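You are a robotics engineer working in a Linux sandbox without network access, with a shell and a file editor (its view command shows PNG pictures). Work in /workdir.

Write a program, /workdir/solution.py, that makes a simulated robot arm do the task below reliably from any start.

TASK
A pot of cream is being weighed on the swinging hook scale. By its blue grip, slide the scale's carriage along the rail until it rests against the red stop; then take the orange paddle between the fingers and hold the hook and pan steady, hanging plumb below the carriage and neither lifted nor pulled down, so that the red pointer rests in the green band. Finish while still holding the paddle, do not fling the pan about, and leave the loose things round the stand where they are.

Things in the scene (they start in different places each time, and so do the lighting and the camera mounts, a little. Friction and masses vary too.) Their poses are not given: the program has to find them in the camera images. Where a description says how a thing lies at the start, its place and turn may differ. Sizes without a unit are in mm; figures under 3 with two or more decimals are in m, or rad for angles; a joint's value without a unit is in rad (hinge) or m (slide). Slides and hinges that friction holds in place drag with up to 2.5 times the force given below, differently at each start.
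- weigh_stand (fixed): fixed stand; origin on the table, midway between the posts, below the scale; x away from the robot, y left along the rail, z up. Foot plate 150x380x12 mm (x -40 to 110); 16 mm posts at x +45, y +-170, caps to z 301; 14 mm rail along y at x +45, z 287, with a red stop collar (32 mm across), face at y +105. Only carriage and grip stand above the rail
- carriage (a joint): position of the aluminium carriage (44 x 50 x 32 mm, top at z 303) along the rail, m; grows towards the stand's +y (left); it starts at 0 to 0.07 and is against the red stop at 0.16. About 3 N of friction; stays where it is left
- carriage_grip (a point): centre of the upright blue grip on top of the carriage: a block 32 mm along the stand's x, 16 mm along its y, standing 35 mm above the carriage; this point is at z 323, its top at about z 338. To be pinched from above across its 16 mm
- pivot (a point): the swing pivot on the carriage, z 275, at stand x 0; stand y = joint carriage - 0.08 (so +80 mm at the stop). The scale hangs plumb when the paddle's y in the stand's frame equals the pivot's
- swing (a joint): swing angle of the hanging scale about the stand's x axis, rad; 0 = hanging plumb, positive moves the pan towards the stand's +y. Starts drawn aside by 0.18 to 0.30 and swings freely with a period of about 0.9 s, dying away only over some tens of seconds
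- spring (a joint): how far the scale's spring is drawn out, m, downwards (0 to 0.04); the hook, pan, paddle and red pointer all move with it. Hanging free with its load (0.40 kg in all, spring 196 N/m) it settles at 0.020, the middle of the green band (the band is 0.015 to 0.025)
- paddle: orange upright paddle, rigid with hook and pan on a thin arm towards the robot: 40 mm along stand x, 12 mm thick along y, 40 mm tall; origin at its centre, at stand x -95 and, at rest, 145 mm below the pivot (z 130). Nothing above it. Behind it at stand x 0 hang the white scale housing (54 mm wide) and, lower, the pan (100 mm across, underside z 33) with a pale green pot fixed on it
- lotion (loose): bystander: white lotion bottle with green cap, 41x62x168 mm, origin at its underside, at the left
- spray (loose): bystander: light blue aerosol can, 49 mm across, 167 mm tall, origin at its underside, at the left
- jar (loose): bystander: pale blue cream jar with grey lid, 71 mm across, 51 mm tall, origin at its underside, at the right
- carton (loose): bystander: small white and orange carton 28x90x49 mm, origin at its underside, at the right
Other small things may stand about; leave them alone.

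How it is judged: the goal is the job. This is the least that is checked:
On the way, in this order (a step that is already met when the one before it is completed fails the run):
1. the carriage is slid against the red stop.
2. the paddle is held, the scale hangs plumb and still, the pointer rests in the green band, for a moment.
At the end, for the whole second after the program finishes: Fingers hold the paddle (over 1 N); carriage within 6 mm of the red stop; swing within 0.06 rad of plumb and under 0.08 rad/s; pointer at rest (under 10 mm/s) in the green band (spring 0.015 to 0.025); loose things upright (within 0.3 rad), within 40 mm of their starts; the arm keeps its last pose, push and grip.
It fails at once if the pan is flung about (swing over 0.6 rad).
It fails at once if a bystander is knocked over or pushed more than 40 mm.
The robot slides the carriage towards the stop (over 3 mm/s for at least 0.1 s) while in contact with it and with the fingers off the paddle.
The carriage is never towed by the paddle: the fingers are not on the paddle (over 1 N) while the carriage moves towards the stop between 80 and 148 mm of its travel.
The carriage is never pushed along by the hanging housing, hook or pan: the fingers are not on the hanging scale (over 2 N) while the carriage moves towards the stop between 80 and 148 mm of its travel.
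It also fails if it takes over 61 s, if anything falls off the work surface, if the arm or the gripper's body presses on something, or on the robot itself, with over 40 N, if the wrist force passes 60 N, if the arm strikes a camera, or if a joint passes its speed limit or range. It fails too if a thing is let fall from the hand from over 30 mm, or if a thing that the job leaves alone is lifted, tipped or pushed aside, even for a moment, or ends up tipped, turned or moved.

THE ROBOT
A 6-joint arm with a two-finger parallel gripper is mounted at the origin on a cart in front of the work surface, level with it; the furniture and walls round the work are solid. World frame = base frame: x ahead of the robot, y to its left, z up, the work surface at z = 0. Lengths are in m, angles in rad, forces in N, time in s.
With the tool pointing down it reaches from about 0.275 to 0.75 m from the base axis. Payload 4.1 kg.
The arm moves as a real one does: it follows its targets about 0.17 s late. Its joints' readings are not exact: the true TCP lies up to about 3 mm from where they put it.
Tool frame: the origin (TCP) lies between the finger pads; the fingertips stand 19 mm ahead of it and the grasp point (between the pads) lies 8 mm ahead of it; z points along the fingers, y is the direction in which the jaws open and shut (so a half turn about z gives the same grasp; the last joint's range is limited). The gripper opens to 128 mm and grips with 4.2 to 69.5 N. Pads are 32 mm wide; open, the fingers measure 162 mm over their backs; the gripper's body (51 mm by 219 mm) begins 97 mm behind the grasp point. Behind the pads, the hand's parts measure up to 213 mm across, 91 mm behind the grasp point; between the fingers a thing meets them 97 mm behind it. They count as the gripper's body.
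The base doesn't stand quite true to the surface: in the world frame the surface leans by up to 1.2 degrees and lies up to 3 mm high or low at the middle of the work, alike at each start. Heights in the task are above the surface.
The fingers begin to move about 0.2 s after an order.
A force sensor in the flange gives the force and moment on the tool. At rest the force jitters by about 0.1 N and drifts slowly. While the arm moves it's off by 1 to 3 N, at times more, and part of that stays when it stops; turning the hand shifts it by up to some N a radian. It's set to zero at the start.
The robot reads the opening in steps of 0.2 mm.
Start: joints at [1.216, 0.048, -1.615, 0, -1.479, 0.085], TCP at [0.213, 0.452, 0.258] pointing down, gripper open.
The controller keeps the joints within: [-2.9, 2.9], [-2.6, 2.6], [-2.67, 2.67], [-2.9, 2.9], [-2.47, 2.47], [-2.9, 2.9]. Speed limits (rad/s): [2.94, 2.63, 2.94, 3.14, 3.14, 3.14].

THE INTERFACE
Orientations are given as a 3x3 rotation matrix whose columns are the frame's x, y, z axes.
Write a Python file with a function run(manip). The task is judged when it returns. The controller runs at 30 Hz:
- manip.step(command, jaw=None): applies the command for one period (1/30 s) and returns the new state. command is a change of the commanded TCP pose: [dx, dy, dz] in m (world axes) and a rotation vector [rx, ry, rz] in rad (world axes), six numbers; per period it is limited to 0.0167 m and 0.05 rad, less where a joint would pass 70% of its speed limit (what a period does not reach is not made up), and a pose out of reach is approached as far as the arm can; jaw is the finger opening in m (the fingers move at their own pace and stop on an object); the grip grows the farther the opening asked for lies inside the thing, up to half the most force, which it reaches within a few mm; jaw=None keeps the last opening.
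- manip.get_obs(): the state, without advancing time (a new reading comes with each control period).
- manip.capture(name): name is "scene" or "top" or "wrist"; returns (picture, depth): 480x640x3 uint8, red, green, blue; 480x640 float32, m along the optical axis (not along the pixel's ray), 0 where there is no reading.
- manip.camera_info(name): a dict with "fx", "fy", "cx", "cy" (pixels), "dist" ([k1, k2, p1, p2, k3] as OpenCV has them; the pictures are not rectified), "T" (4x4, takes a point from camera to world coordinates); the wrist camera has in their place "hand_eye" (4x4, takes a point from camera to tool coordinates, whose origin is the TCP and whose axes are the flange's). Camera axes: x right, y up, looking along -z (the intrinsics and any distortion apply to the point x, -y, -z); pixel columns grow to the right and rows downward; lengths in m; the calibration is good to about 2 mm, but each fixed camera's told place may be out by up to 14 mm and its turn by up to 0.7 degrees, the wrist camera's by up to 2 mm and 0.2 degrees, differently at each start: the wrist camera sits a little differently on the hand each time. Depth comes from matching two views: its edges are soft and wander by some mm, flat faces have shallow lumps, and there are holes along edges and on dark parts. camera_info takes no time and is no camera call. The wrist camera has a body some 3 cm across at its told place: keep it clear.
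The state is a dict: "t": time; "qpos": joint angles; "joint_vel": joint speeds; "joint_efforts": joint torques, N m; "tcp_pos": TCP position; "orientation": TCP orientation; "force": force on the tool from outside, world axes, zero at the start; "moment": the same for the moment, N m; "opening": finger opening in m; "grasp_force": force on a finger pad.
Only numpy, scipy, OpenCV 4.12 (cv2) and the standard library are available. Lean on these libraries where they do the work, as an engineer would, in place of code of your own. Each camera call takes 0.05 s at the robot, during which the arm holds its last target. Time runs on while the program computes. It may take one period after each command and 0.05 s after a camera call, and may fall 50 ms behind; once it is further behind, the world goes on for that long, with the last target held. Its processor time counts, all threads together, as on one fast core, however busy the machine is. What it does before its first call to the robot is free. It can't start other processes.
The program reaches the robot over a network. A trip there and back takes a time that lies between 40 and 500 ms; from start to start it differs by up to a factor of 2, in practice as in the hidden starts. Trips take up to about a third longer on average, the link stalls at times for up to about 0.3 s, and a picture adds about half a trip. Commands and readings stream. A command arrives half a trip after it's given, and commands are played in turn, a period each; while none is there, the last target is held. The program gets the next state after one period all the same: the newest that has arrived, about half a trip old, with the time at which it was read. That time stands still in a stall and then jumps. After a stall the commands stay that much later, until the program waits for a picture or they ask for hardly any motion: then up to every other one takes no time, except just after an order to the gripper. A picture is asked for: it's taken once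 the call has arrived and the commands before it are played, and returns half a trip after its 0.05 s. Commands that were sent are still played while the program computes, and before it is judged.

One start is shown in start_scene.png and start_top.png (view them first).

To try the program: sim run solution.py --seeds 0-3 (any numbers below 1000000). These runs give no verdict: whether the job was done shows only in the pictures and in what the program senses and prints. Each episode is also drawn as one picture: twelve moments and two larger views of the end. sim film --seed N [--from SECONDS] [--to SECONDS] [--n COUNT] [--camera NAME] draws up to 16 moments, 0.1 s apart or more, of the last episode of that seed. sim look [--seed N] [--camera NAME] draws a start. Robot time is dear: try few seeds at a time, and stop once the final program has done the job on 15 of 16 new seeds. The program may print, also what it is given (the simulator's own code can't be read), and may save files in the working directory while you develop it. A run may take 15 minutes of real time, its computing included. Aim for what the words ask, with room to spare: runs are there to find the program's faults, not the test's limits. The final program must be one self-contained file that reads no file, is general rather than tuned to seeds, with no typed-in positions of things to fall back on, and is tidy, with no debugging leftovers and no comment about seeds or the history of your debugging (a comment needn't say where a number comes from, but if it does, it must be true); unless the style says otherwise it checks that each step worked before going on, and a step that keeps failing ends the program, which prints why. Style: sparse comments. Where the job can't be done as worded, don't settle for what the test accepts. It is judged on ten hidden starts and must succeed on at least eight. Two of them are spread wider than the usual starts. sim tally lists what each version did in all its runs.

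View /workdir/start_scene.png

View /workdir/start_top.png

```bash
cd /workdir; ls -la; sim --help; sim run --help; sim look --help; sim film --help; nproc; python3 -c "import cv2,scipy,numpy;print(cv2.__version__,scipy.__version__,numpy.__version__)"; python3 -c "import matplotlib"
```

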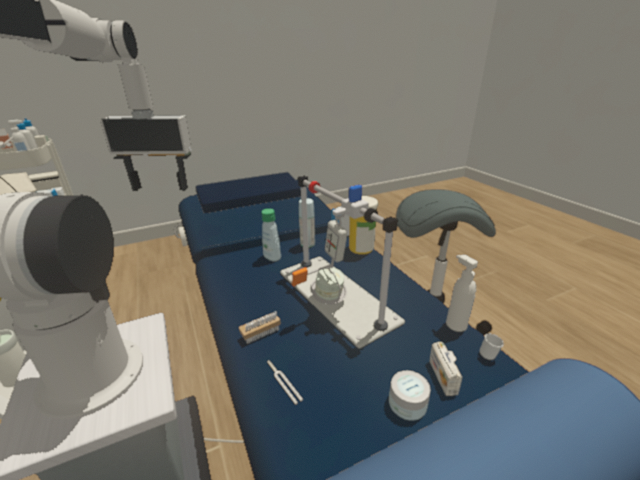

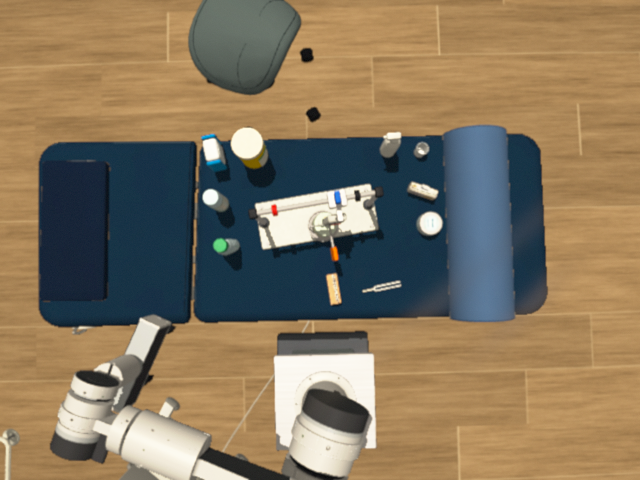

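```text
total 784
drwxr-xr-x  3 agent agent   4096 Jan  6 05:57 .
drwxr-xr-x 23 root  root    4096 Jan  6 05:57 ..
drwxr-xr-x  2 agent agent   4096 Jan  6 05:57 pics
-rw-r--r--  1 agent agent 387928 Jan  1  1970 start_scene.png
-rw-r--r--  1 agent agent 397874 Jan  1  1970 start_top.png
usage: sim [-h] {run,look,film,tally} ...

positional arguments:
  {run,look,film,tally}

options:
  -h, --help            show this help message and exit
usage: sim run [-h] [--seeds SEEDS] [--film] program

positional arguments:
  program

options:
  -h, --help     show this help message and exit
  --seeds SEEDS
  --film
usage: sim look [-h] [--seed SEED] [--camera CAMERA]

options:
  -h, --help       show this help message and exit
  --seed SEED
  --camera CAMERA
usage: sim film [-h] [--seed SEED] [--from START] [--to STOP] [--n N]
                [--camera CAMERA]

options:
  -h, --help       show this help message and exit
  --seed SEED
  --from START
  --to STOP
  --n N
  --camera CAMERA
4
4.12.0 1.16.1 2.3.5
Traceback (most recent call last):
  File "<string>", line 1, in <module>
    import matplotlib
ModuleNotFoundError: No module named 'matplotlib'
```

```bash
cd /workdir; mkdir -p d; cat > probe.py <<'E'
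import numpy as np, pickle, time, cv2
def run(m):
    np.set_printoptions(precision=4,suppress=True)
    o=m.get_obs(); print(o)
    D={'o':o}
    for n in ('top','scene','wrist'):
        print(n,m.camera_info(n)); D[n]=(m.capture(n),m.camera_info(n)); print(m.get_obs()['t'])
    for i in range(10): print(m.step([0]*6)['t'],end=' ')
    pickle.dump(D,open('d/p%d.pkl'%(time.time()*10%1e6),'wb'))
E
sim run probe.py --seeds 0-2; ls d pics; sim look --seed 1 --camera wrist
```

```text
seed 0: ran (2.4 s)
  peaks (forces smoothed over 0.04 s; joint_speed as a share of its limit): {'wrist_N': 0.03, 'joint_speed': 0.0}
  printed:
    {'t': 0.0, 'qpos': array([ 1.2159,  0.0482, -1.6145,  0.0001, -1.4789,  0.0849]), 'joint_vel': array([ 0.0004, -0.0003,  0.0003, -0.0001, -0.0014,  0.    ]), 'joint_efforts': array([ -0.1129, -36.4734,  32.2111,  -1.4123,   0.0903,   0.0034]), 'tcp_pos': array([0.2129, 0.4524, 0.2575]), 'orientation': array([[ 0.4257,  0.9048, -0.0001],
           [ 0.9048, -0.4257, -0.    ],
           [-0.    , -0.0001, -1.    ]]), 'force': array([0., 0., 0.]), 'moment': array([-0.0001, -0.0009,  0.0006]), 'grasp_force': 0.0, 'opening': 0.12859199999999998}
    top {'fx': 500.08372564526684, 'fy': 500.08372564526684, 'cx': 315.4315352684574, 'cy': 238.15621013697233, 'dist': array([-0.038,  0.   ,  0.   ,  0.   ,  0.   ]), 'T': array([[-0.003 ,  0.9991, -0.0434,  0.4762],
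           [-0.9999, -0.0025,  0.0101,  0.0383],
           [ 0.01  ,  0.0434,  0.999 ,  1.612 ],
           [ 0.    ,  0.    ,  0.    ,  1.    ]])}
    0.175
    scene {'fx': 344.1505468212156, 'fy': 344.1505468212156, 'cx': 316.79095614628136, 'cy': 238.80478484378833, 'dist': array([0.0001, 0.    , 0.    , 0.    , 0.    ]), 'T': array([[ 0.9081,  0.2221, -0.3549,  0.2112],
           [-0.4173,  0.4116, -0.8102, -0.6895],
           [-0.0339,  0.8839,  0.4665,  0.5978],
           [ 0.    ,  0.    ,  0.    ,  1.    ]])}
    0.4083
    wrist {'fx': 345.02963358675476, 'fy': 345.02963358675476, 'cx': 320.25190479412026, 'cy': 241.71435798398613, 'dist': array([-0.0208,  0.    ,  0.    ,  0.    ,  0.    ]), 'hand_eye': array([[ 0.0003,  0.9734,  0.2292,  0.0712],
           [ 1.    , -0.0003, -0.0001, -0.0033],
           [-0.0001,  0.2292, -0.9734, -0.1741],
           [ 0.    ,  0.    ,  0.    ,  1.    ]])}
    0.6333
    0.6667 0.6917 0.7333 0.7667 0.8 0.825 0.8667 0.8917 0.9167 0.9667 
seed 1: ran (2.53 s)
  peaks (forces smoothed over 0.04 s; joint_speed as a share of its limit): {'wrist_N': 0.03, 'joint_speed': 0.0}
  printed:
    {'t': 0.0, 'qpos': array([ 1.2159,  0.0482, -1.6145,  0.0001, -1.4789,  0.0849]), 'joint_vel': array([-0.0002,  0.0001,  0.0004,  0.0002,  0.0001,  0.0007]), 'joint_efforts': array([ -0.111 , -36.4847,  32.2154,  -1.411 ,   0.0998,   0.008 ]), 'tcp_pos': array([0.2129, 0.4524, 0.2575]), 'orientation': array([[ 0.4258,  0.9048, -0.0001],
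           [ 0.9048, -0.4258, -0.    ],
           [-0.0001, -0.0001, -1.    ]]), 'force': array([0., 0., 0.]), 'moment': array([0.0108, 0.0072, 0.0041]), 'grasp_force': 0.0, 'opening': 0.12859199999999998}
    top {'fx': 500.08372564526684, 'fy': 500.08372564526684, 'cx': 315.4315352684574, 'cy': 238.15621013697233, 'dist': array([-0.038,  0.   ,  0.   ,  0.   ,  0.   ]), 'T': array([[-0.019 ,  0.9996, -0.0212,  0.466 ],
           [-0.9998, -0.0188,  0.0099,  0.0305],
           [ 0.0095,  0.0214,  0.9997,  1.6012],
           [ 0.    ,  0.    ,  0.    ,  1.    ]])}
    0.1833
    scene {'fx': 344.1505468212156, 'fy': 344.1505468212156, 'cx': 316.79095614628136, 'cy': 238.80478484378833, 'dist': array([0.0001, 0.    , 0.    , 0.    , 0.    ]), 'T': array([[ 0.9071,  0.1992, -0.3708,  0.2308],
           [-0.4209,  0.4241, -0.8019, -0.6688],
           [-0.0025,  0.8835,  0.4685,  0.5926],
           [ 0.    ,  0.    ,  0.    ,  1.    ]])}
    0.4667
    wrist {'fx': 345.02963358675476, 'fy': 345.02963358675476, 'cx': 320.25190479412026, 'cy': 241.71435798398613, 'dist': array([-0.0208,  0.    ,  0.    ,  0.    ,  0.    ]), 'hand_eye': array([[ 0.0003,  0.9734,  0.2292,  0.0712],
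           [ 1.    , -0.0003, -0.0001, -0.0033],
           [-0.0001,  0.2292, -0.9734, -0.1741],
           [ 0.    ,  0.    ,  0.    ,  1.    ]])}
    0.7333
    0.7667 0.8083 0.8417 0.8667 0.8917 0.9167 0.975 1.0083 1.0417 1.075 
seed 2: ran (2.58 s)
  peaks (forces smoothed over 0.04 s; joint_speed as a share of its limit): {'wrist_N': 0.03, 'joint_speed': 0.0}
  printed:
    {'t': 0.0, 'qpos': array([ 1.2159,  0.0482, -1.6145,  0.0001, -1.479 ,  0.0849]), 'joint_vel': array([-0.0003, -0.0004,  0.0016,  0.0005, -0.0003, -0.0006]), 'joint_efforts': array([ -0.1129, -36.4924,  32.2108,  -1.4125,   0.0911,  -0.0063]), 'tcp_pos': array([0.2128, 0.4524, 0.2575]), 'orientation': array([[ 0.4258,  0.9048, -0.0001],
           [ 0.9048, -0.4258, -0.    ],
           [-0.0001, -0.0001, -1.    ]]), 'force': array([0., 0., 0.]), 'moment': array([-0.0002,  0.0016,  0.0012]), 'grasp_force': 0.0, 'opening': 0.12859199999999998}
    top {'fx': 500.08372564526684, 'fy': 500.08372564526684, 'cx': 315.4315352684574, 'cy': 238.15621013697233, 'dist': array([-0.038,  0.   ,  0.   ,  0.   ,  0.   ]), 'T': array([[-0.0307,  0.9985, -0.0455,  0.4595],
           [-0.9995, -0.0305,  0.0044,  0.0195],
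           [ 0.003 ,  0.0456,  0.999 ,  1.6392],
           [ 0.    ,  0.    ,  0.    ,  1.    ]])}
    0.2
    scene {'fx': 344.1505468212156, 'fy': 344.1505468212156, 'cx': 316.79095614628136, 'cy': 238.80478484378833, 'dist': array([0.0001, 0.    , 0.    , 0.    , 0.    ]), 'T': array([[ 0.9113,  0.1943, -0.3631,  0.204 ],
           [-0.4118,  0.4346, -0.8009, -0.6833],
           [ 0.0022,  0.8794,  0.4761,  0.5985],
           [ 0.    ,  0.    ,  0.    ,  1.    ]])}
    0.5
    wrist {'fx': 345.02963358675476, 'fy': 345.02963358675476, 'cx': 320.25190479412026, 'cy': 241.71435798398613, 'dist': array([-0.0208,  0.    ,  0.    ,  0.    ,  0.    ]), 'hand_eye': array([[ 0.0003,  0.9734,  0.2292,  0.0712],
           [ 1.    , -0.0003, -0.0001, -0.0033],
           [-0.0001,  0.2292, -0.9734, -0.1741],
           [ 0.    ,  0.    ,  0.    ,  1.    ]])}
    0.7833
    0.8167 0.85 0.8833 0.9167 0.95 0.975 1.0167 1.0417 1.075 1.1167 
seed 0 drawn, picture: /workdir/pics/film_3_0.png
seed 1 drawn, picture: /workdir/pics/film_3_1.png
seed 2 drawn, picture: /workdir/pics/film_3_2.png
3 run
d:
p150613.pkl
p150615.pkl
p150628.pkl

pics:
film_3_0.png
film_3_1.png
film_3_2.png
picture: /workdir/pics/look_1.png
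```

```bash
cd /workdir; cat > v.py <<'E'
import pickle,glob,cv2,numpy as np
rows=[]
for f in sorted(glob.glob('d/p*.pkl')):
    D=pickle.load(open(f,'rb'))
    (im,d),c=D['top']
    a=cv2.resize(im[110:330,180:460],None,fx=2.5,fy=2.5)[...,::-1]
    dd=cv2.applyColorMap(np.clip((1.65-d)/0.4*255,0,255).astype('u1'),cv2.COLORMAP_JET); dd[d==0]=0
    b=cv2.resize(dd[110:330,180:460],None,fx=2.5,fy=2.5,interpolation=0)
    rows.append(np.hstack([a,b,cv2.resize(D['wrist'][0][0][...,::-1],(700,550))]))
cv2.imwrite('d/a.png',np.vstack(rows))
E
python3 v.py
```

View /workdir/d/a.png

View /workdir/pics/film_3_1.png

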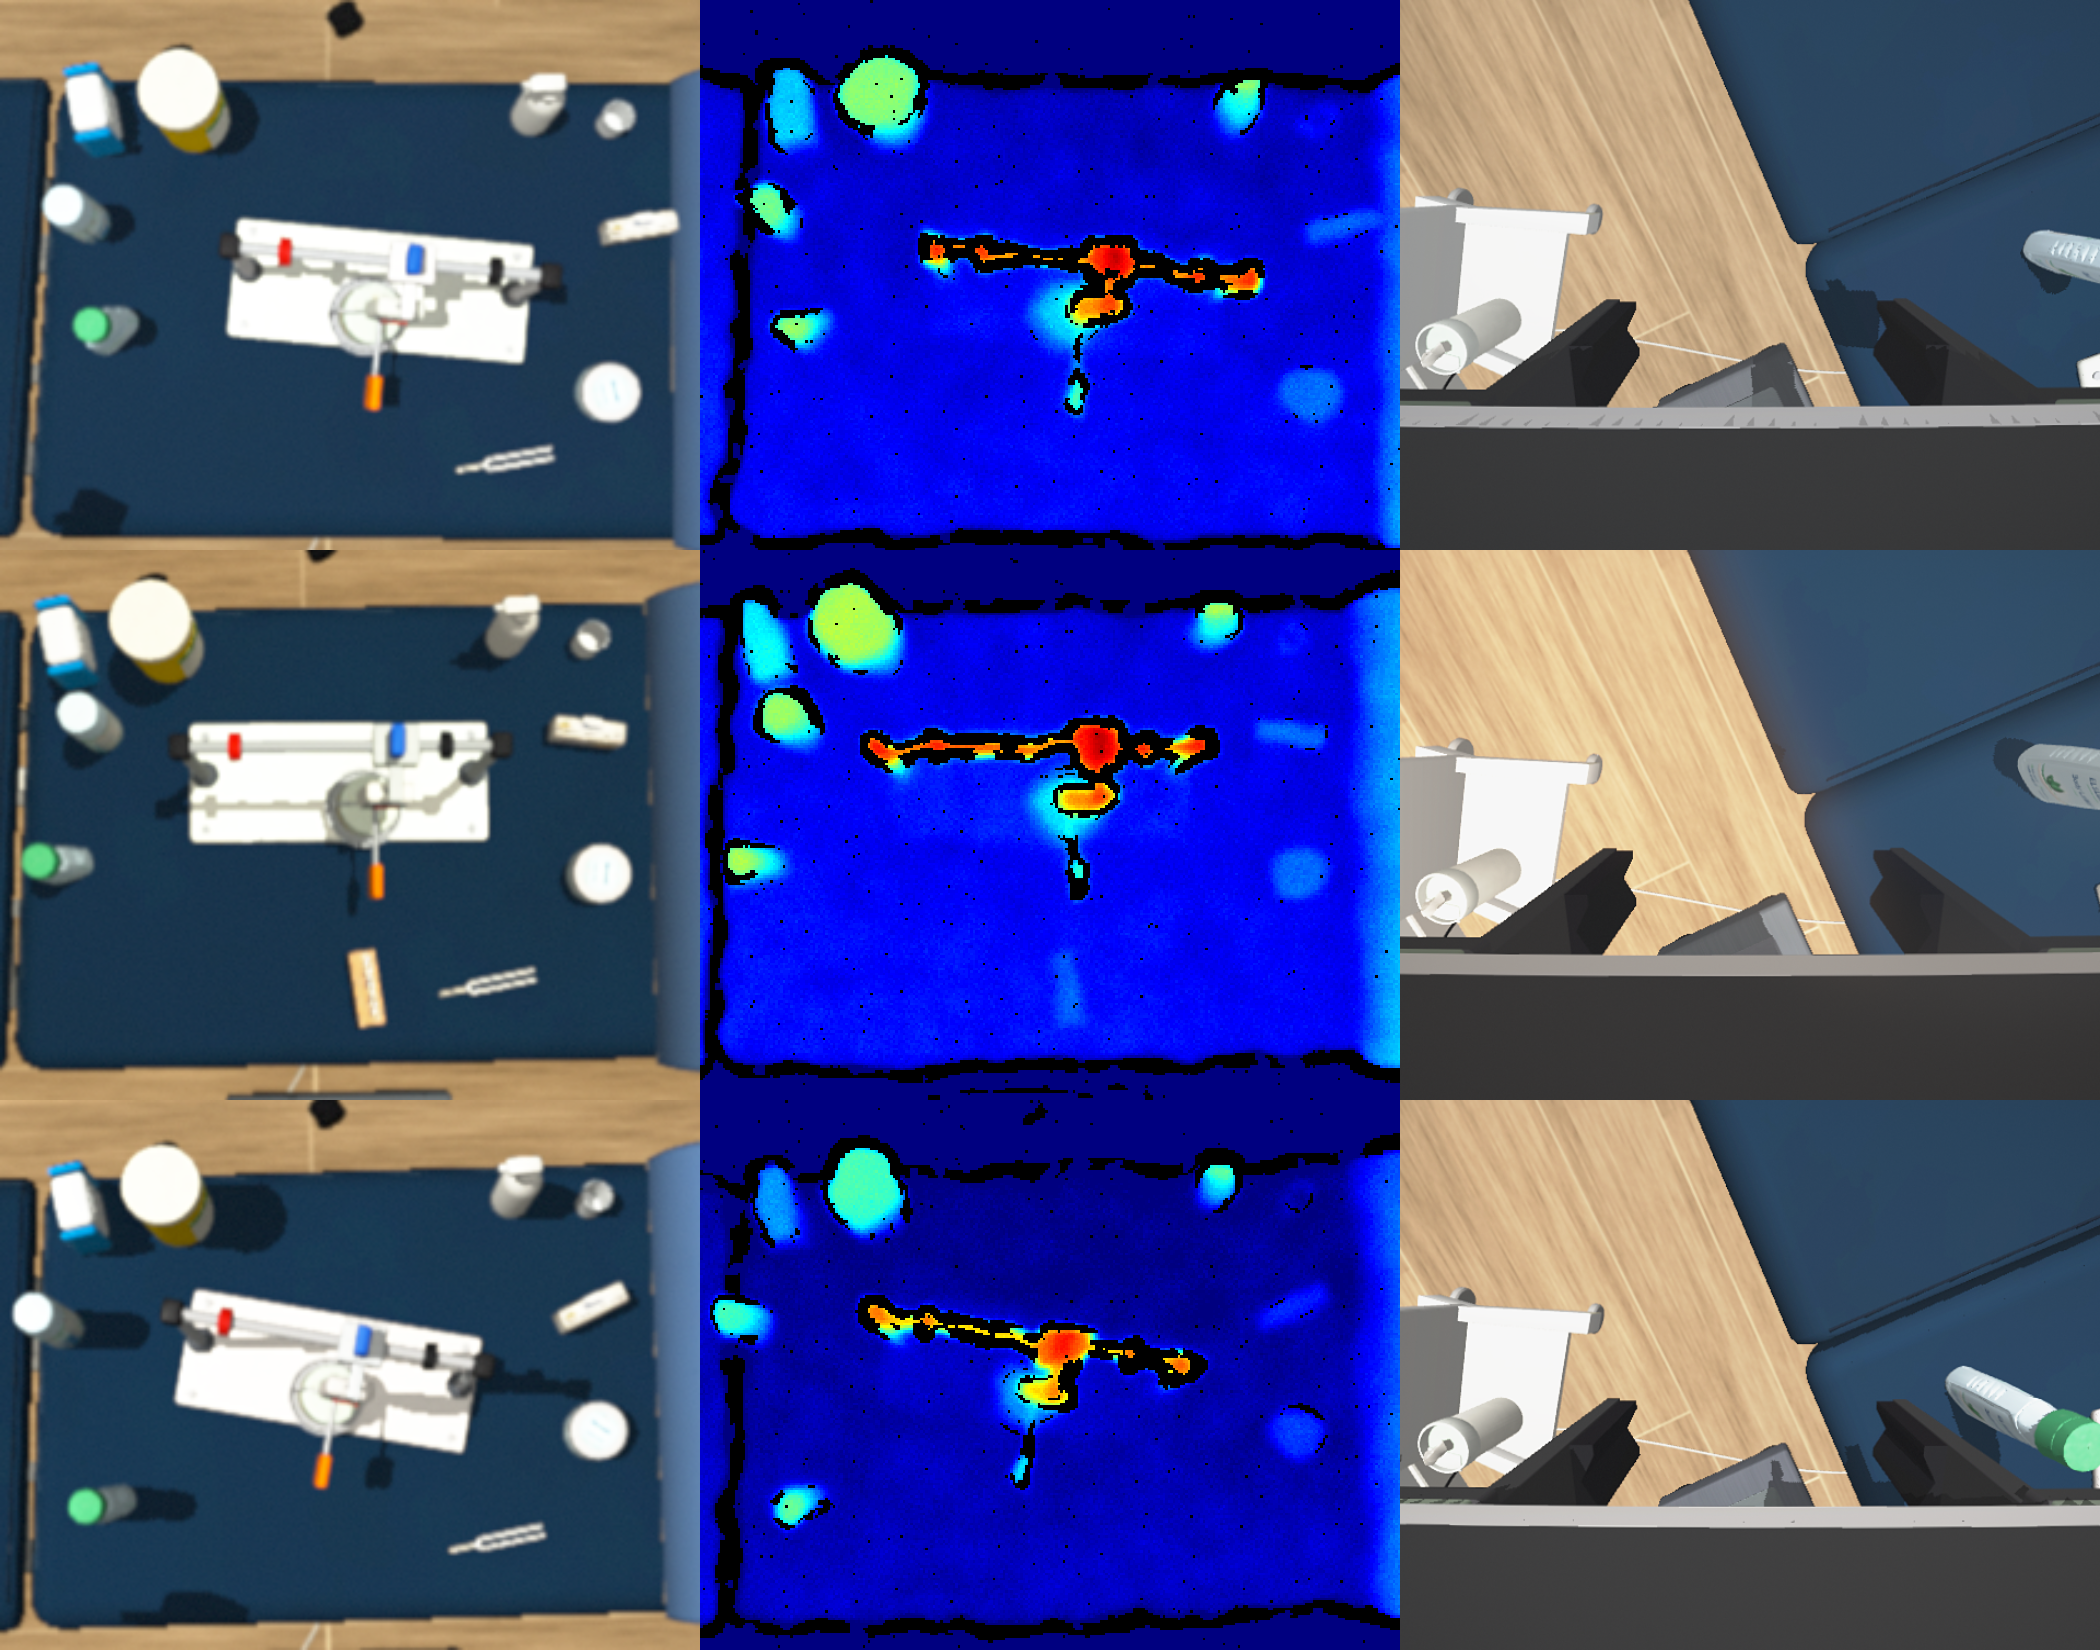

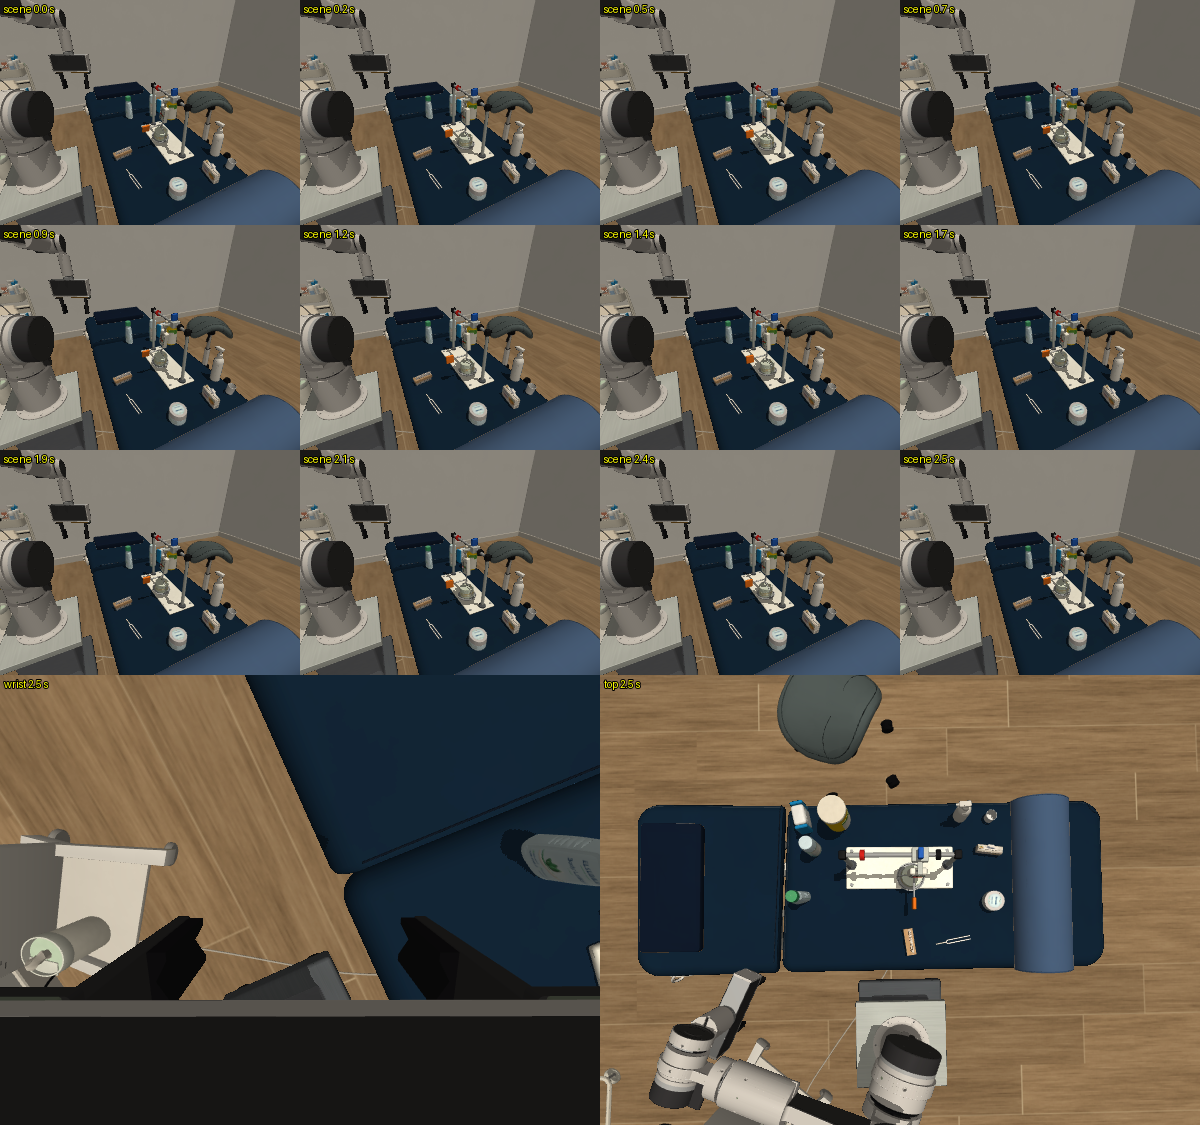

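```bash
cd /workdir; cat > lib.py <<'E'
import numpy as np, cv2
from scipy.spatial.transform import Rotation as Rot
class View:
    def __init__(s,rgb,depth,info,obs=None):
        s.rgb,s.depth=rgb,depth
        s.K=np.array([[info['fx'],0,info['cx']],[0,info['fy'],info['cy']],[0,0,1]]); s.dist=np.array(info['dist'],float)
        if 'T' in info: T=np.array(info['T'])
        else:
            T=np.eye(4);T[:3,:3]=obs['orientation'];T[:3,3]=obs['tcp_pos'];T=T@info['hand_eye']
        s.R=T[:3,:3]@np.diag([1,-1,-1]); s.c=T[:3,3]
        s.hsv=cv2.cvtColor(rgb,cv2.COLOR_RGB2HSV)
    def rays(s,uv):
        n=cv2.undistortPoints(np.asarray(uv,float).reshape(-1,1,2),s.K,s.dist).reshape(-1,2)
        return np.c_[n,np.ones(len(n))]@s.R.T
    def at_z(s,uv,z):
        r=s.rays(uv); return s.c+r*((z-s.c[2])/r[:,2])[:,None]
    def cloud(s):
        v,u=np.mgrid[:480,:640]
        return (s.c+s.rays(np.c_[u.ravel(),v.ravel()])*s.depth.reshape(-1,1)).reshape(480,640,3)
    def project(s,P):
        return cv2.projectPoints((np.atleast_2d(P)-s.c)@s.R,np.zeros(3),np.zeros(3),s.K,s.dist)[0].reshape(-1,2)
E
cat > v.py <<'E'
import pickle,glob
from lib import *
np.set_printoptions(precision=3,suppress=True)
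for f in sorted(glob.glob('d/p*.pkl')):
    D=pickle.load(open(f,'rb'));(im,d),c=D['top'];V=View(im,d,c);P=V.cloud();h=V.hsv
    for n,m in (('b',cv2.inRange(h,(103,130,110),(125,255,255))),('r',cv2.inRange(h,(0,140,90),(5,255,255))|cv2.inRange(h,(173,140,90),(180,255,255))),('o',cv2.inRange(h,(7,170,120),(20,255,255)))):
        k,l,st,ce=cv2.connectedComponentsWithStats(m)
        for i in range(1,k):
            if st[i,4]>5:
                mm=(l==i)&(d>0)
                print(n,st[i,4],mm.sum(),ce[i],np.median(P[mm],0) if mm.any() else None,np.median(h[l==i],0))
    print()
E
python3 v.py
```

```text
b 60 51 [345.5   213.133] [ 0.596 -0.053  0.329] [108.  202.5 235.5]
r 41 19 [293.439 210.512] [0.606 0.084 0.284] [  1. 224. 243.]
o 72 41 [329.    266.889] [ 0.454 -0.017  0.12 ] [ 15.  255.  244.5]

b 74 67 [338.514 185.595] [ 0.625 -0.044  0.324] [107. 201. 229.]
r 43 17 [273.233 188.395] [0.63  0.126 0.283] [  2. 242. 245.]
o 64 18 [330.031 242.094] [ 0.497 -0.03   0.114] [ 15.  255.  254.5]

b 55 50 [324.709 206.127] [ 0.6   -0.014  0.333] [108. 186. 242.]
r 44 16 [269.409 198.341] [0.636 0.133 0.288] [  1.  227.5 231. ]
o 69 33 [308.696 258.   ] [0.472 0.037 0.122] [ 16. 255. 255.]
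```

```bash
cd /workdir; cat lib.py > probe2.py; cat >> probe2.py <<'E'
import pickle,time
def blob(V,m):
    k,l,st,ce=cv2.connectedComponentsWithStats(m); i=1+np.argmax(st[1:,4]); return ce[i]
def run(m):
    np.set_printoptions(precision=4,suppress=True)
    o=m.get_obs(); log=[]; shots=[]
    cur=[o['tcp_pos'].copy(),Rot.from_matrix(o['orientation'])]
    def step(c,j=None):
        o=m.step(c,j); log.append((o,cur[0].copy())); return o
    def move(p,R,T,j=None):
        n=int(T*30); dp=p-cur[0]; dr=(R*cur[1].inv()).as_rotvec(); u=np.linspace(0,1,n+1); s=np.diff(u**3*(10-15*u+6*u*u))
        for a in s: cur[0]=cur[0]+dp*a; step(np.r_[dp*a,dr*a],j)
        cur[1]=R
    def wait(T):
        for i in range(int(T*30)): o=step([0]*6)
        print(o['t'],'err',o['tcp_pos']-cur[0],(Rot.from_matrix(o['orientation'])*cur[1].inv()).as_rotvec(),o['qpos'],o['force'])
    def shot(n='wrist'):
        a=m.capture(n); shots.append((a,m.camera_info(n),m.get_obs())); return View(*a,m.camera_info(n),m.get_obs())
    V=shot('top');h=V.hsv
    g=V.at_z(blob(V,cv2.inRange(h,(103,130,150),(125,255,255))),.335)[0]; r=V.at_z(blob(V,cv2.inRange(h,(0,160,130),(5,255,255))),.295)[0]
    y=r-g;y[2]=0;y/=np.linalg.norm(y);x=np.cross(y,[0,0,1]);S=np.c_[x,y,[0,0,1]];O=r-S@[.045,.11,0];O[2]=0
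    print(O,x)
    D=lambda t:Rot.from_matrix(S)*Rot.from_euler('y',-t,degrees=True)*Rot.from_euler('x',np.pi)
    move(cur[0]+[0,0,.16],cur[1],1.2)
    move(O+S@[-.02,0,.42],D(0),2.5);wait(.7);shot();shot()
    move(O+S@[.0,.03,.38],D(0),1);wait(.7);shot()
    move(O+S@[-.14,.0,.38],D(25),1.5);wait(.7);shot()
    move(O+S@[-.13,.0,.23],D(25),1.5);wait(.7)
    for i in range(6):shot()
    pickle.dump((shots,log,O,S),open('d/q%d.pkl'%(time.time()*10%1e6),'wb'))
E
sim run probe2.py --seeds 0-2
cat > v.py <<'E'
import pickle,glob
from lib import *
for k,f in enumerate(sorted(glob.glob('d/q*.pkl'))):
    sh,log,O,S=pickle.load(open(f,'rb'))
    a=[];b=[]
    for i in (1,4,5):
        V=View(*sh[i][0],*sh[i][1:]);P=V.cloud()
        dd=cv2.applyColorMap(np.clip(P[...,2]/.35*255,0,255).astype('u1'),cv2.COLORMAP_JET); dd[V.depth==0]=0
        a.append(V.rgb[...,::-1]);b.append(dd)
    cv2.imwrite('d/a%d.png'%k,np.vstack([np.hstack(a),np.hstack(b)]))
E
python3 v.py
```

View /workdir/d/a0.png

View /workdir/d/a2.png

```text
seed 0: ran (14.43 s)
  peaks (forces smoothed over 0.04 s; joint_speed as a share of its limit): {'wrist_N': 0.97, 'joint_speed': 0.4}
  printed:
    [ 0.5528 -0.0236  0.    ] [ 0.9969 -0.0793  0.    ]
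    4.575 err [-0.0001  0.0003  0.    ] [ 0.0001 -0.      0.0004] [ 0.0388  0.1792 -1.1325  0.0001 -1.8298  0.1178] [ 3.4748 -3.3712 -0.3684]
    6.7667 err [ 0.     -0.0001  0.0002] [-0.0001 -0.0004 -0.0002] [ 0.0878  0.2176 -1.1729 -0.0001 -1.7508  0.1673] [ 3.5233 -3.7346  0.0302]
    9.2083 err [ 0.0003 -0.     -0.0005] [-0.0003  0.0013 -0.0002] [ 0.1678 -0.6427 -1.9868 -0.1057 -1.3753  0.2455] [ 2.9895 -3.9992  1.9591]
    11.6667 err [0.0001 0.     0.0002] [-0.     -0.0003 -0.    ] [ 0.1583 -0.6542 -2.3064 -0.114  -1.0664  0.2714] [ 2.8772 -3.8085  1.8929]
seed 1: ran (14.81 s)
  peaks (forces smoothed over 0.04 s; joint_speed as a share of its limit): {'wrist_N': 0.9, 'joint_speed': 0.4}
  printed:
    [0.5813 0.0151 0.    ] [ 1.     -0.0004  0.    ]
    4.5917 err [-0.0001  0.0003  0.0001] [ 0.0001 -0.0002  0.0005] [ 0.1029  0.2638 -1.0333  0.0001 -1.8444  0.1029] [-3.5931  0.132  -0.5708]
    6.8667 err [ 0.     -0.0001  0.0003] [-0.     -0.0005 -0.0001] [ 0.1501  0.3009 -1.073  -0.0001 -1.7672  0.1506] [-3.1593  0.0591  0.1332]
    9.3417 err [ 0.0003 -0.     -0.0007] [-0.0004  0.0018 -0.0002] [ 0.2045 -0.5606 -1.9388 -0.0887 -1.3378  0.2069] [-4.1862 -0.0879 -0.6298]
    11.8333 err [0.0002 0.     0.0003] [ 0.     -0.0006 -0.    ] [ 0.1975 -0.554  -2.2471 -0.0977 -1.0212  0.2309] [-4.0426 -0.3348 -0.7369]
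seed 2: ran (15.12 s)
  peaks (forces smoothed over 0.04 s; joint_speed as a share of its limit): {'wrist_N': 0.99, 'joint_speed': 0.38}
  printed:
    [0.5661 0.0354 0.    ] [ 0.9796 -0.2009  0.    ]
    4.575 err [-0.0002  0.0003  0.0001] [ 0.     -0.0002  0.0005] [ 0.1501  0.2226 -1.0822 -0.     -1.8366  0.3519] [-0.8955  0.0393  0.8345]
    6.9 err [ 0.     -0.0001  0.0004] [-0.     -0.0006 -0.0002] [ 0.1865  0.2788 -1.0998 -0.0001 -1.7624  0.3889] [-1.6565 -0.9124  0.0561]
    9.4167 err [ 0.0003 -0.0002 -0.0007] [-0.0009  0.0017 -0.0008] [ 0.478  -0.5402 -1.9493 -0.2738 -1.3935  0.683 ] [-1.6504 -1.0038 -0.1619]
    12.0 err [0.0002 0.0001 0.0003] [ 0.0002 -0.0006 -0.    ] [ 0.4561 -0.5342 -2.2592 -0.2974 -1.0815  0.7545] [-1.0898 -0.8768  0.3251]
seed 0 drawn, picture: /workdir/pics/film_6_0.png
seed 1 drawn, picture: /workdir/pics/film_6_1.png
seed 2 drawn, picture: /workdir/pics/film_6_2.png
3 run
```

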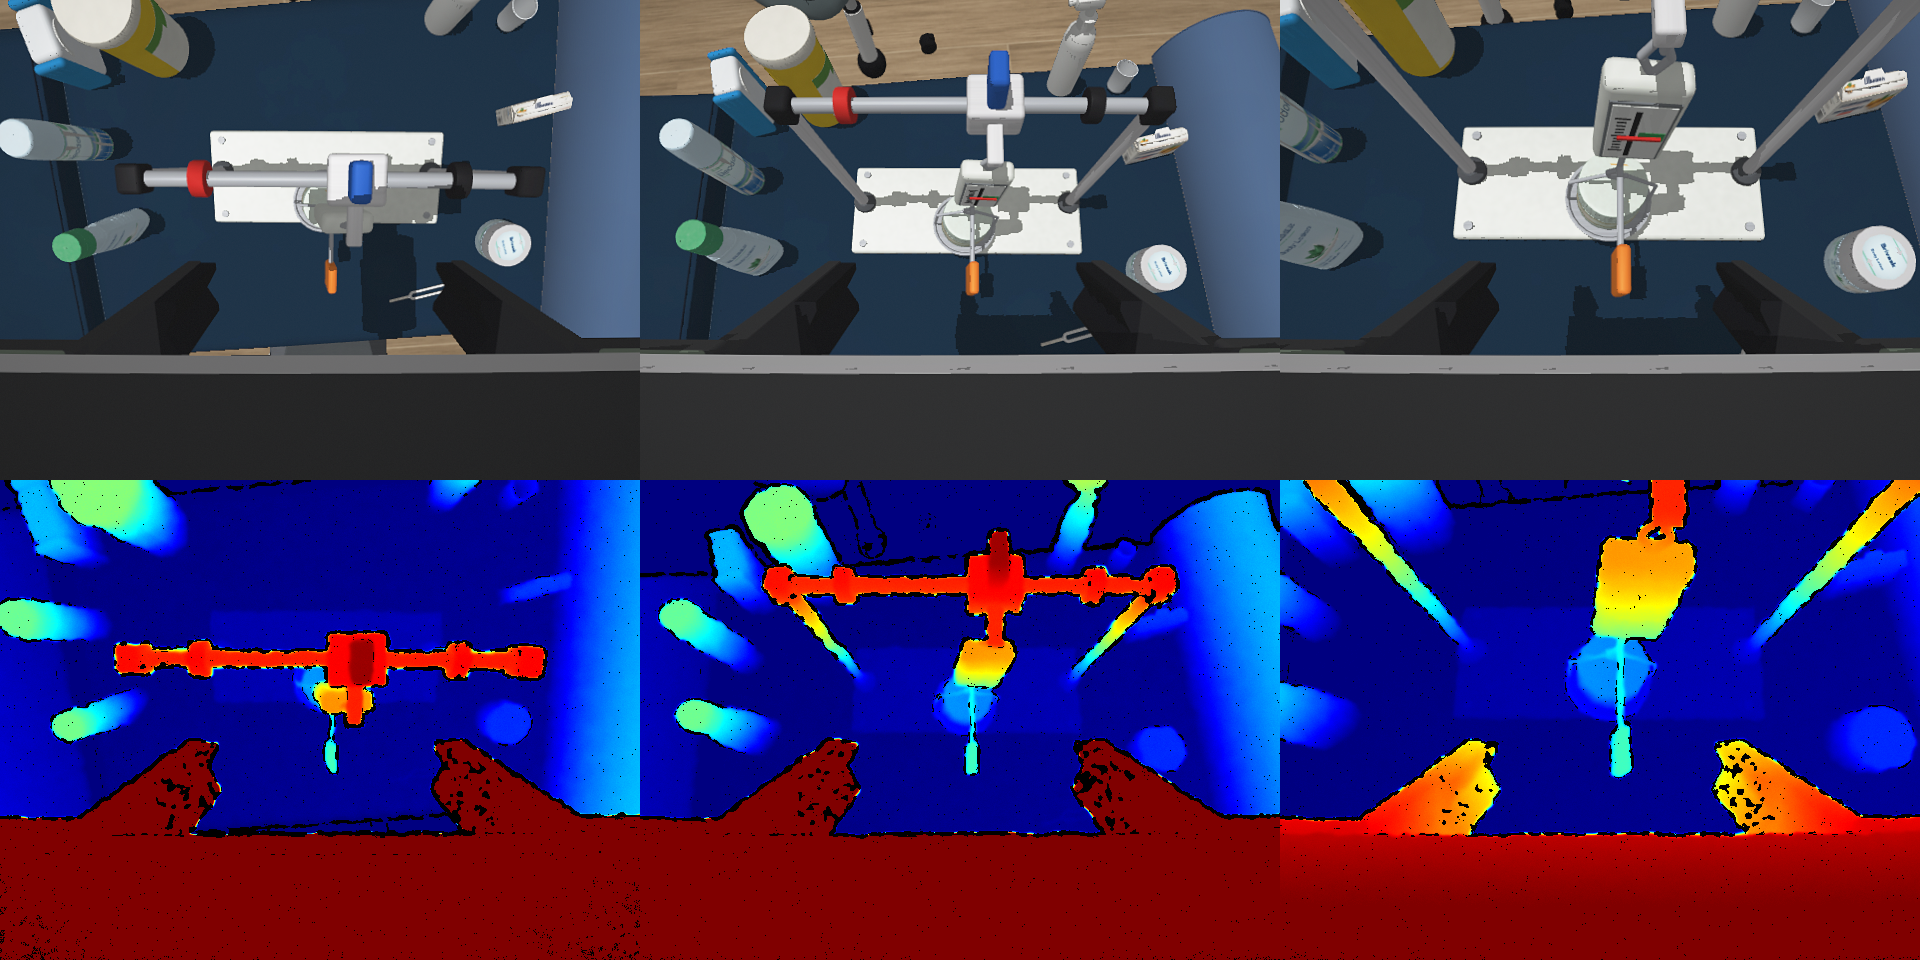

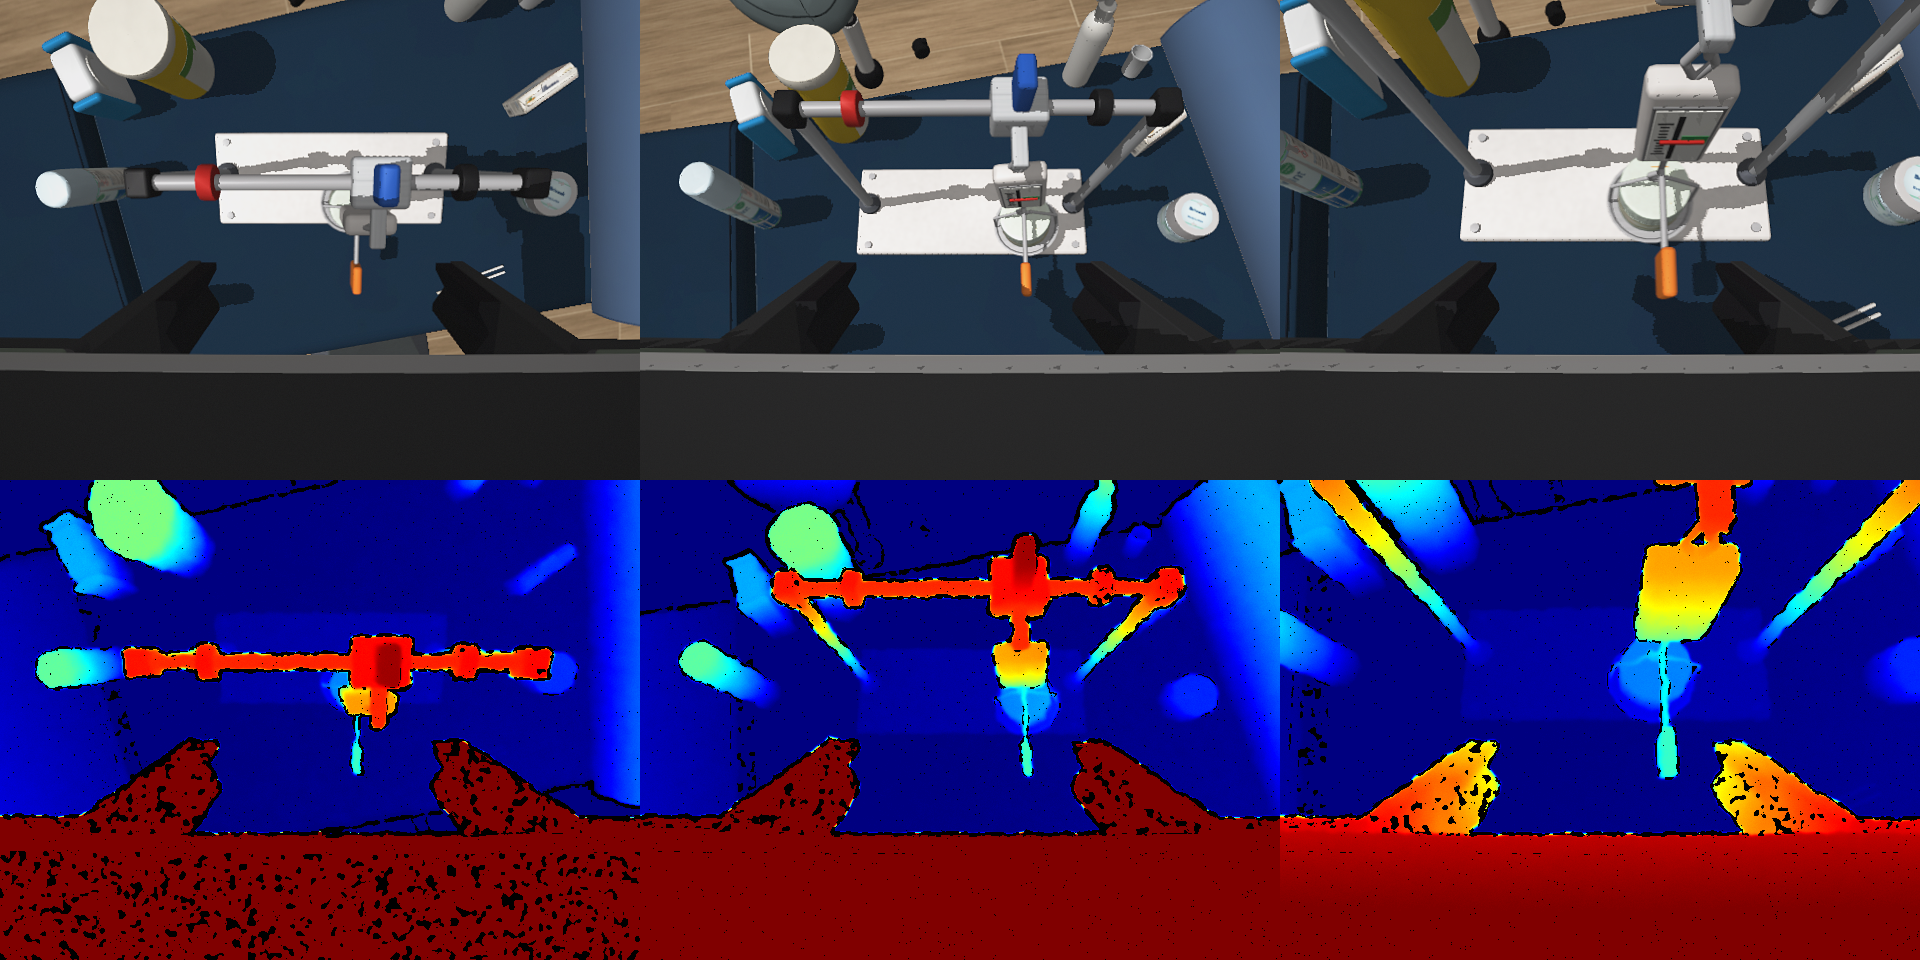

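```bash
cd /workdir; cat > v.py <<'E'
import pickle,glob
from lib import *
from scipy.optimize import least_squares
np.set_printoptions(precision=1,suppress=True,linewidth=200)
pc=lambda a:np.percentile(a,[2,50,98],axis=0).T.ravel()*1e3
for k,f in enumerate(sorted(glob.glob('d/q*.pkl'))):
    sh,log,O,S=pickle.load(open(f,'rb'))
    print('=====')
    for i in (1,2,3,4,5,6,7,8):
        V=View(*sh[i][0],*sh[i][1:]);P=(V.cloud()-O)@S;ok=V.depth>0;h=V.hsv
        q=P[ok&(abs(P[...,2])<.03)&(abs(P[...,1])<.27)&(abs(P[...,0])<.2)&(h[...,1]>80)][::10]
        A=np.c_[q[:,:2],np.ones(len(q))];c=least_squares(lambda c:A@c-q[:,2],np.zeros(3),loss='cauchy',f_scale=.002).x
        q=P[ok&(abs(P[...,2])<.03)&(abs(P[...,1])<.17)&(abs(P[...,0]-.035)<.06)&(h[...,1]<40)][::5]
        A=np.c_[q[:,:2],np.ones(len(q))];c2=least_squares(lambda c:A@c-q[:,2],np.zeros(3),loss='cauchy',f_scale=.002).x
        print(i,'t %.2f'%sh[i][2]['t'],'plane',c*1e3,c2*1e3)
        b=ok&(cv2.inRange(h,(103,130,40),(125,255,255))>0)&(P[...,2]>.29)&(P[...,2]<.36)
        r=ok&((cv2.inRange(h,(0,140,50),(5,255,255))|cv2.inRange(h,(173,140,50),(180,255,255)))>0)
        o=ok&(cv2.inRange(h,(7,150,80),(20,255,255))>0)&(abs(P[...,2]-.13)<.04)&(abs(P[...,0]+.095)<.05)
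        if i<5:
            top=np.percentile(P[b][:,2],80)
            print('  blue',pc(P[b&(P[...,2]>top-.004)]),np.median(h[b],0),'red',pc(P[r&(P[...,2]>.26)]))
            q=P[ok&(abs(P[...,2]-.29)<.015)&(abs(P[...,0]-.045)<.02)&(abs(P[...,1])<.15)]
            l=least_squares(lambda c:c[0]*q[:,1]+c[1]-q[:,0],[0,.045],loss='cauchy',f_scale=.01).x
            l2=least_squares(lambda c:c[0]*q[:,1]+c[1]-q[:,2],[0,.29],loss='cauchy',f_scale=.002).x
            print('  rail',l*1e3,l2*1e3)
        print('  pad',pc(P[o]),np.median(h[o],0))
    if k==0: cv2.imwrite('d/a.png',cv2.resize(np.hstack([sh[j][0][0][30:200,270:440,::-1] for j in (5,6,7)]),None,fx=3,fy=3))
E
python3 v.py
```

```text
=====
1 t 4.83 plane [-7.5 -7.   5.3] [-10.2  -7.8  17.4]
  blue [ 22.   36.1  49.5 -33.4 -26.3 -19.7 338.7 341.6 343.5] [109. 187. 190.] red [ 21.9  37.   50.1 100.5 105.5 119.6 270.  301.9 306.3]
  rail [ 3.9 36.7] [ -7.2 297.4]
  pad [-129.6 -102.   -86.8  -19.6  -11.1   -3.5  111.1  150.6  156.4] [ 12. 196. 209.]
2 t 5.07 plane [-7.6 -7.1  5.2] [-8.5 -6.8 17.2]
  blue [ 22.3  36.1  49.5 -33.6 -26.4 -19.8 338.6 341.6 343.2] [109. 187. 190.] red [ 21.3  36.6  50.2 100.3 105.1 118.4 273.5 302.1 306.6]
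  rail [ 3.2 36.7] [ -7.2 297.3]
  pad [-133.6 -101.8  -85.8  -69.7  -57.4  -51.5  113.3  155.2  160.4] [ 12. 193. 139.]
3 t 7.01 plane [-8.1 -7.5  5.1] [-18.9  -7.3  17.7]
  blue [ 22.8  36.9  51.1 -33.  -25.2 -19.1 338.3 341.4 343.3] [109. 182. 107.] red [ 22.4  39.2  50.7 100.  105.7 116.6 271.8 302.7 306.4]
  rail [ 5.6 37.7] [ -7.3 297.1]
  pad [-130.7 -101.3  -85.5  -69.3  -57.9  -53.6  126.2  157.2  161.1] [ 12. 193. 139.]
4 t 9.45 plane [-7.1 -9.2  3.9] [-8.4 -8.7 15.8]
  blue [ 19.4  30.9  46.6 -32.  -26.  -20.2 336.6 339.9 341.5] [109. 192. 162.] red [ 20.1  28.9  54.8 100.3 105.9 117.8 270.4 299.1 304.7]
  rail [ 5.  32.5] [ -9.7 295.1]
  pad [-123.6 -106.5  -85.5  -18.5   -9.7   -4.   110.5  151.2  155. ] [ 13. 193. 235.]
5 t 11.90 plane [-8.  -9.3  3.2] [-8.5 -8.8 15.3]
  pad [-123.9 -106.9  -83.1  -21.7  -12.6   -6.7  107.1  151.3  154.6] [ 13.  196.  228.5]
6 t 12.15 plane [-8.  -9.2  3.3] [-8.5 -8.5 15.3]
  pad [-122.5 -105.   -84.8   -9.4   -1.8    6.1  109.4  154.5  157.1] [ 12.  197.  222.5]
7 t 12.39 plane [-8.1 -9.2  3.3] [-8.2 -9.2 15.3]
  pad [-123.6 -106.2  -84.7  -50.4  -40.4  -36.3  106.1  152.6  154.9] [ 13. 194. 232.]
8 t 12.62 plane [-8.1 -9.2  3.3] [-9.3 -9.1 15.4]
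  pad [-123.6 -105.7  -84.9  -60.2  -49.5  -45.6  115.2  155.3  157.4] [ 13. 194. 232.]
=====
1 t 4.90 plane [-8.8 -8.8  5. ] [ -7.2 -10.1  17. ]
  blue [ 39.   51.8  64.9 -81.2 -74.3 -68.7 338.8 341.5 343.3] [110. 152. 203.] red [ 39.1  53.4  67.2  86.1  92.5 105.5 272.2 302.  305.8]
  rail [14.7 52.1] [ -7.6 296.8]
  pad [-107.   -88.4  -68.4  -82.4  -70.7  -66.4  108.2  150.3  155. ] [ 11.  189.5 217. ]
2 t 5.16 plane [-8.3 -8.8  5. ] [-6.  -9.2 16.9]
  blue [ 39.   52.1  64.9 -81.3 -74.3 -68.6 338.7 341.4 343.1] [110. 152. 203.] red [ 39.9  53.4  66.6  86.1  92.5 105.4 275.8 302.3 305.4]
  rail [13.6 52.1] [ -7.7 296.7]
  pad [-110.9  -85.9  -68.3 -112.9  -99.6  -96.4  118.9  155.3  159.6] [ 12. 190. 230.]
3 t 7.14 plane [-8.7 -8.5  4.7] [-10.4  -9.1  16.8]
  blue [ 39.   52.7  65.9 -81.3 -73.7 -68.3 338.4 341.2 342.8] [110. 162. 192.] red [ 39.5  54.3  68.2  87.1  92.6 102.3 281.7 302.7 305.7]
  rail [12.4 53. ] [ -8.4 296.5]
  pad [-113.9  -86.1  -68.9  -96.6  -83.   -79.3   97.1  149.3  156. ] [ 11.  192.  204.5]
4 t 9.62 plane [-8.6 -9.7  3.6] [ -6.6 -10.   15.4]
  blue [ 36.1  48.8  63.5 -80.5 -74.  -68.3 337.3 340.  341.3] [111. 158. 191.] red [ 36.9  45.3  71.1  86.2  92.1 103.2 272.1 298.7 303.8]
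  rail [25.5 46.2] [-13.  294.6]
  pad [-107.9  -90.7  -70.4 -106.1  -92.9  -88.4  112.9  152.9  156.9] [ 12. 181. 229.]
5 t 12.12 plane [ -9.  -10.8   2.9] [ -9.5 -10.6  14.9]
  pad [-107.2  -92.8  -70.2  -63.2  -53.4  -47.4  113.9  152.8  156.2] [ 11. 179. 196.]
6 t 12.39 plane [ -7.9 -11.    3.1] [ -9.9 -10.3  15. ]
  pad [-107.1  -86.3  -69.5 -102.8  -89.7  -83.4  117.4  153.7  162.6] [ 11. 181. 217.]
7 t 12.64 plane [ -7.9 -11.    3.1] [ -9.2 -11.   15. ]
  pad [-107.8  -91.3  -70.5  -96.7  -84.   -80.8  111.7  151.8  160.8] [ 11. 180. 195.]
8 t 12.91 plane [ -8.4 -10.7   3. ] [ -8.9 -10.4  15. ]
  pad [-107.1  -93.4  -69.5  -64.8  -51.6  -44.8  114.9  152.4  156.6] [ 11.  179.  186.5]
=====
1 t 4.90 plane [ -5.6 -12.    2.1] [-10.  -12.8  14.3]
  blue [ 19.9  33.9  47.4 -54.3 -46.9 -40.1 337.  340.  341.5] [110. 186. 167.] red [ 19.   34.6  47.5  95.  100.2 111.7 274.1 299.9 304. ]
  rail [-6.4 34.8] [-13.5 295.3]
  pad [-134.  -107.   -88.7  -55.3  -45.2  -41.7  101.2  146.4  153.2] [ 12.  198.  232.5]
2 t 5.20 plane [ -5.8 -12.3   2.1] [ -8.6 -13.4  14.2]
  blue [ 19.9  33.3  46.8 -54.  -46.7 -40.1 336.8 339.9 341.6] [110. 186. 166.] red [ 19.1  33.9  46.8  94.7 100.2 113.4 270.6 299.8 303.8]
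  rail [-6.3 34.9] [-13.9 295.3]
  pad [-132.4 -104.3  -87.4  -90.   -78.2  -74.7  110.   153.3  158.8] [ 13.  196.5 238. ]
3 t 7.21 plane [ -6.1 -12.7   2.1] [-17.8 -12.8  14.7]
  blue [ 20.4  35.7  48.5 -53.5 -45.3 -38.7 336.7 339.8 341.5] [110. 181. 102.] red [ 20.9  36.6  47.7  95.3 100.6 112.3 272.9 299.8 303.8]
  rail [-8.7 35.7] [-13.9 295.2]
  pad [-134.7 -106.9  -88.3  -65.2  -51.8  -47.6  104.2  146.6  152.6] [ 12. 198. 226.]
4 t 9.80 plane [ -5.4 -13.    0.8] [ -6.3 -14.1  12.8]
  blue [ 18.   29.1  44.  -53.  -46.4 -40.2 335.2 338.6 340.1] [110.  192.  123.5] red [ 18.   27.1  56.9  94.1  99.5 113.3 267.9 296.7 301.9]
  rail [-2.4 31.4] [-15.5 293.2]
  pad [-125.7 -107.5  -88.9  -84.6  -76.3  -72.6  108.9  153.   156. ] [ 13. 195. 236.]
5 t 12.30 plane [ -5.3 -13.5   0.8] [ -6.8 -13.7  12.9]
  pad [-124.8 -107.3  -87.3  -58.1  -48.8  -44.8  109.5  149.1  151.7] [ 12. 198. 231.]
6 t 12.59 plane [ -5.3 -13.3   0.9] [ -6.6 -13.7  12.9]
  pad [-125.1 -106.4  -87.3  -86.3  -71.2  -67.4  115.3  152.8  155.6] [ 13. 194. 237.]
7 t 12.88 plane [ -5.1 -13.2   0.9] [ -6.9 -13.1  12.9]
  pad [-125.4 -107.7  -87.5  -41.   -28.8  -23.6  105.3  149.7  153.6] [ 12. 199. 219.]
8 t 13.15 plane [ -5.2 -13.2   0.9] [ -6.8 -13.4  13. ]
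  pad [-125.  -107.6  -86.1  -46.1  -36.2  -31.7  106.7  149.   152.6] [ 12. 199. 225.]
```

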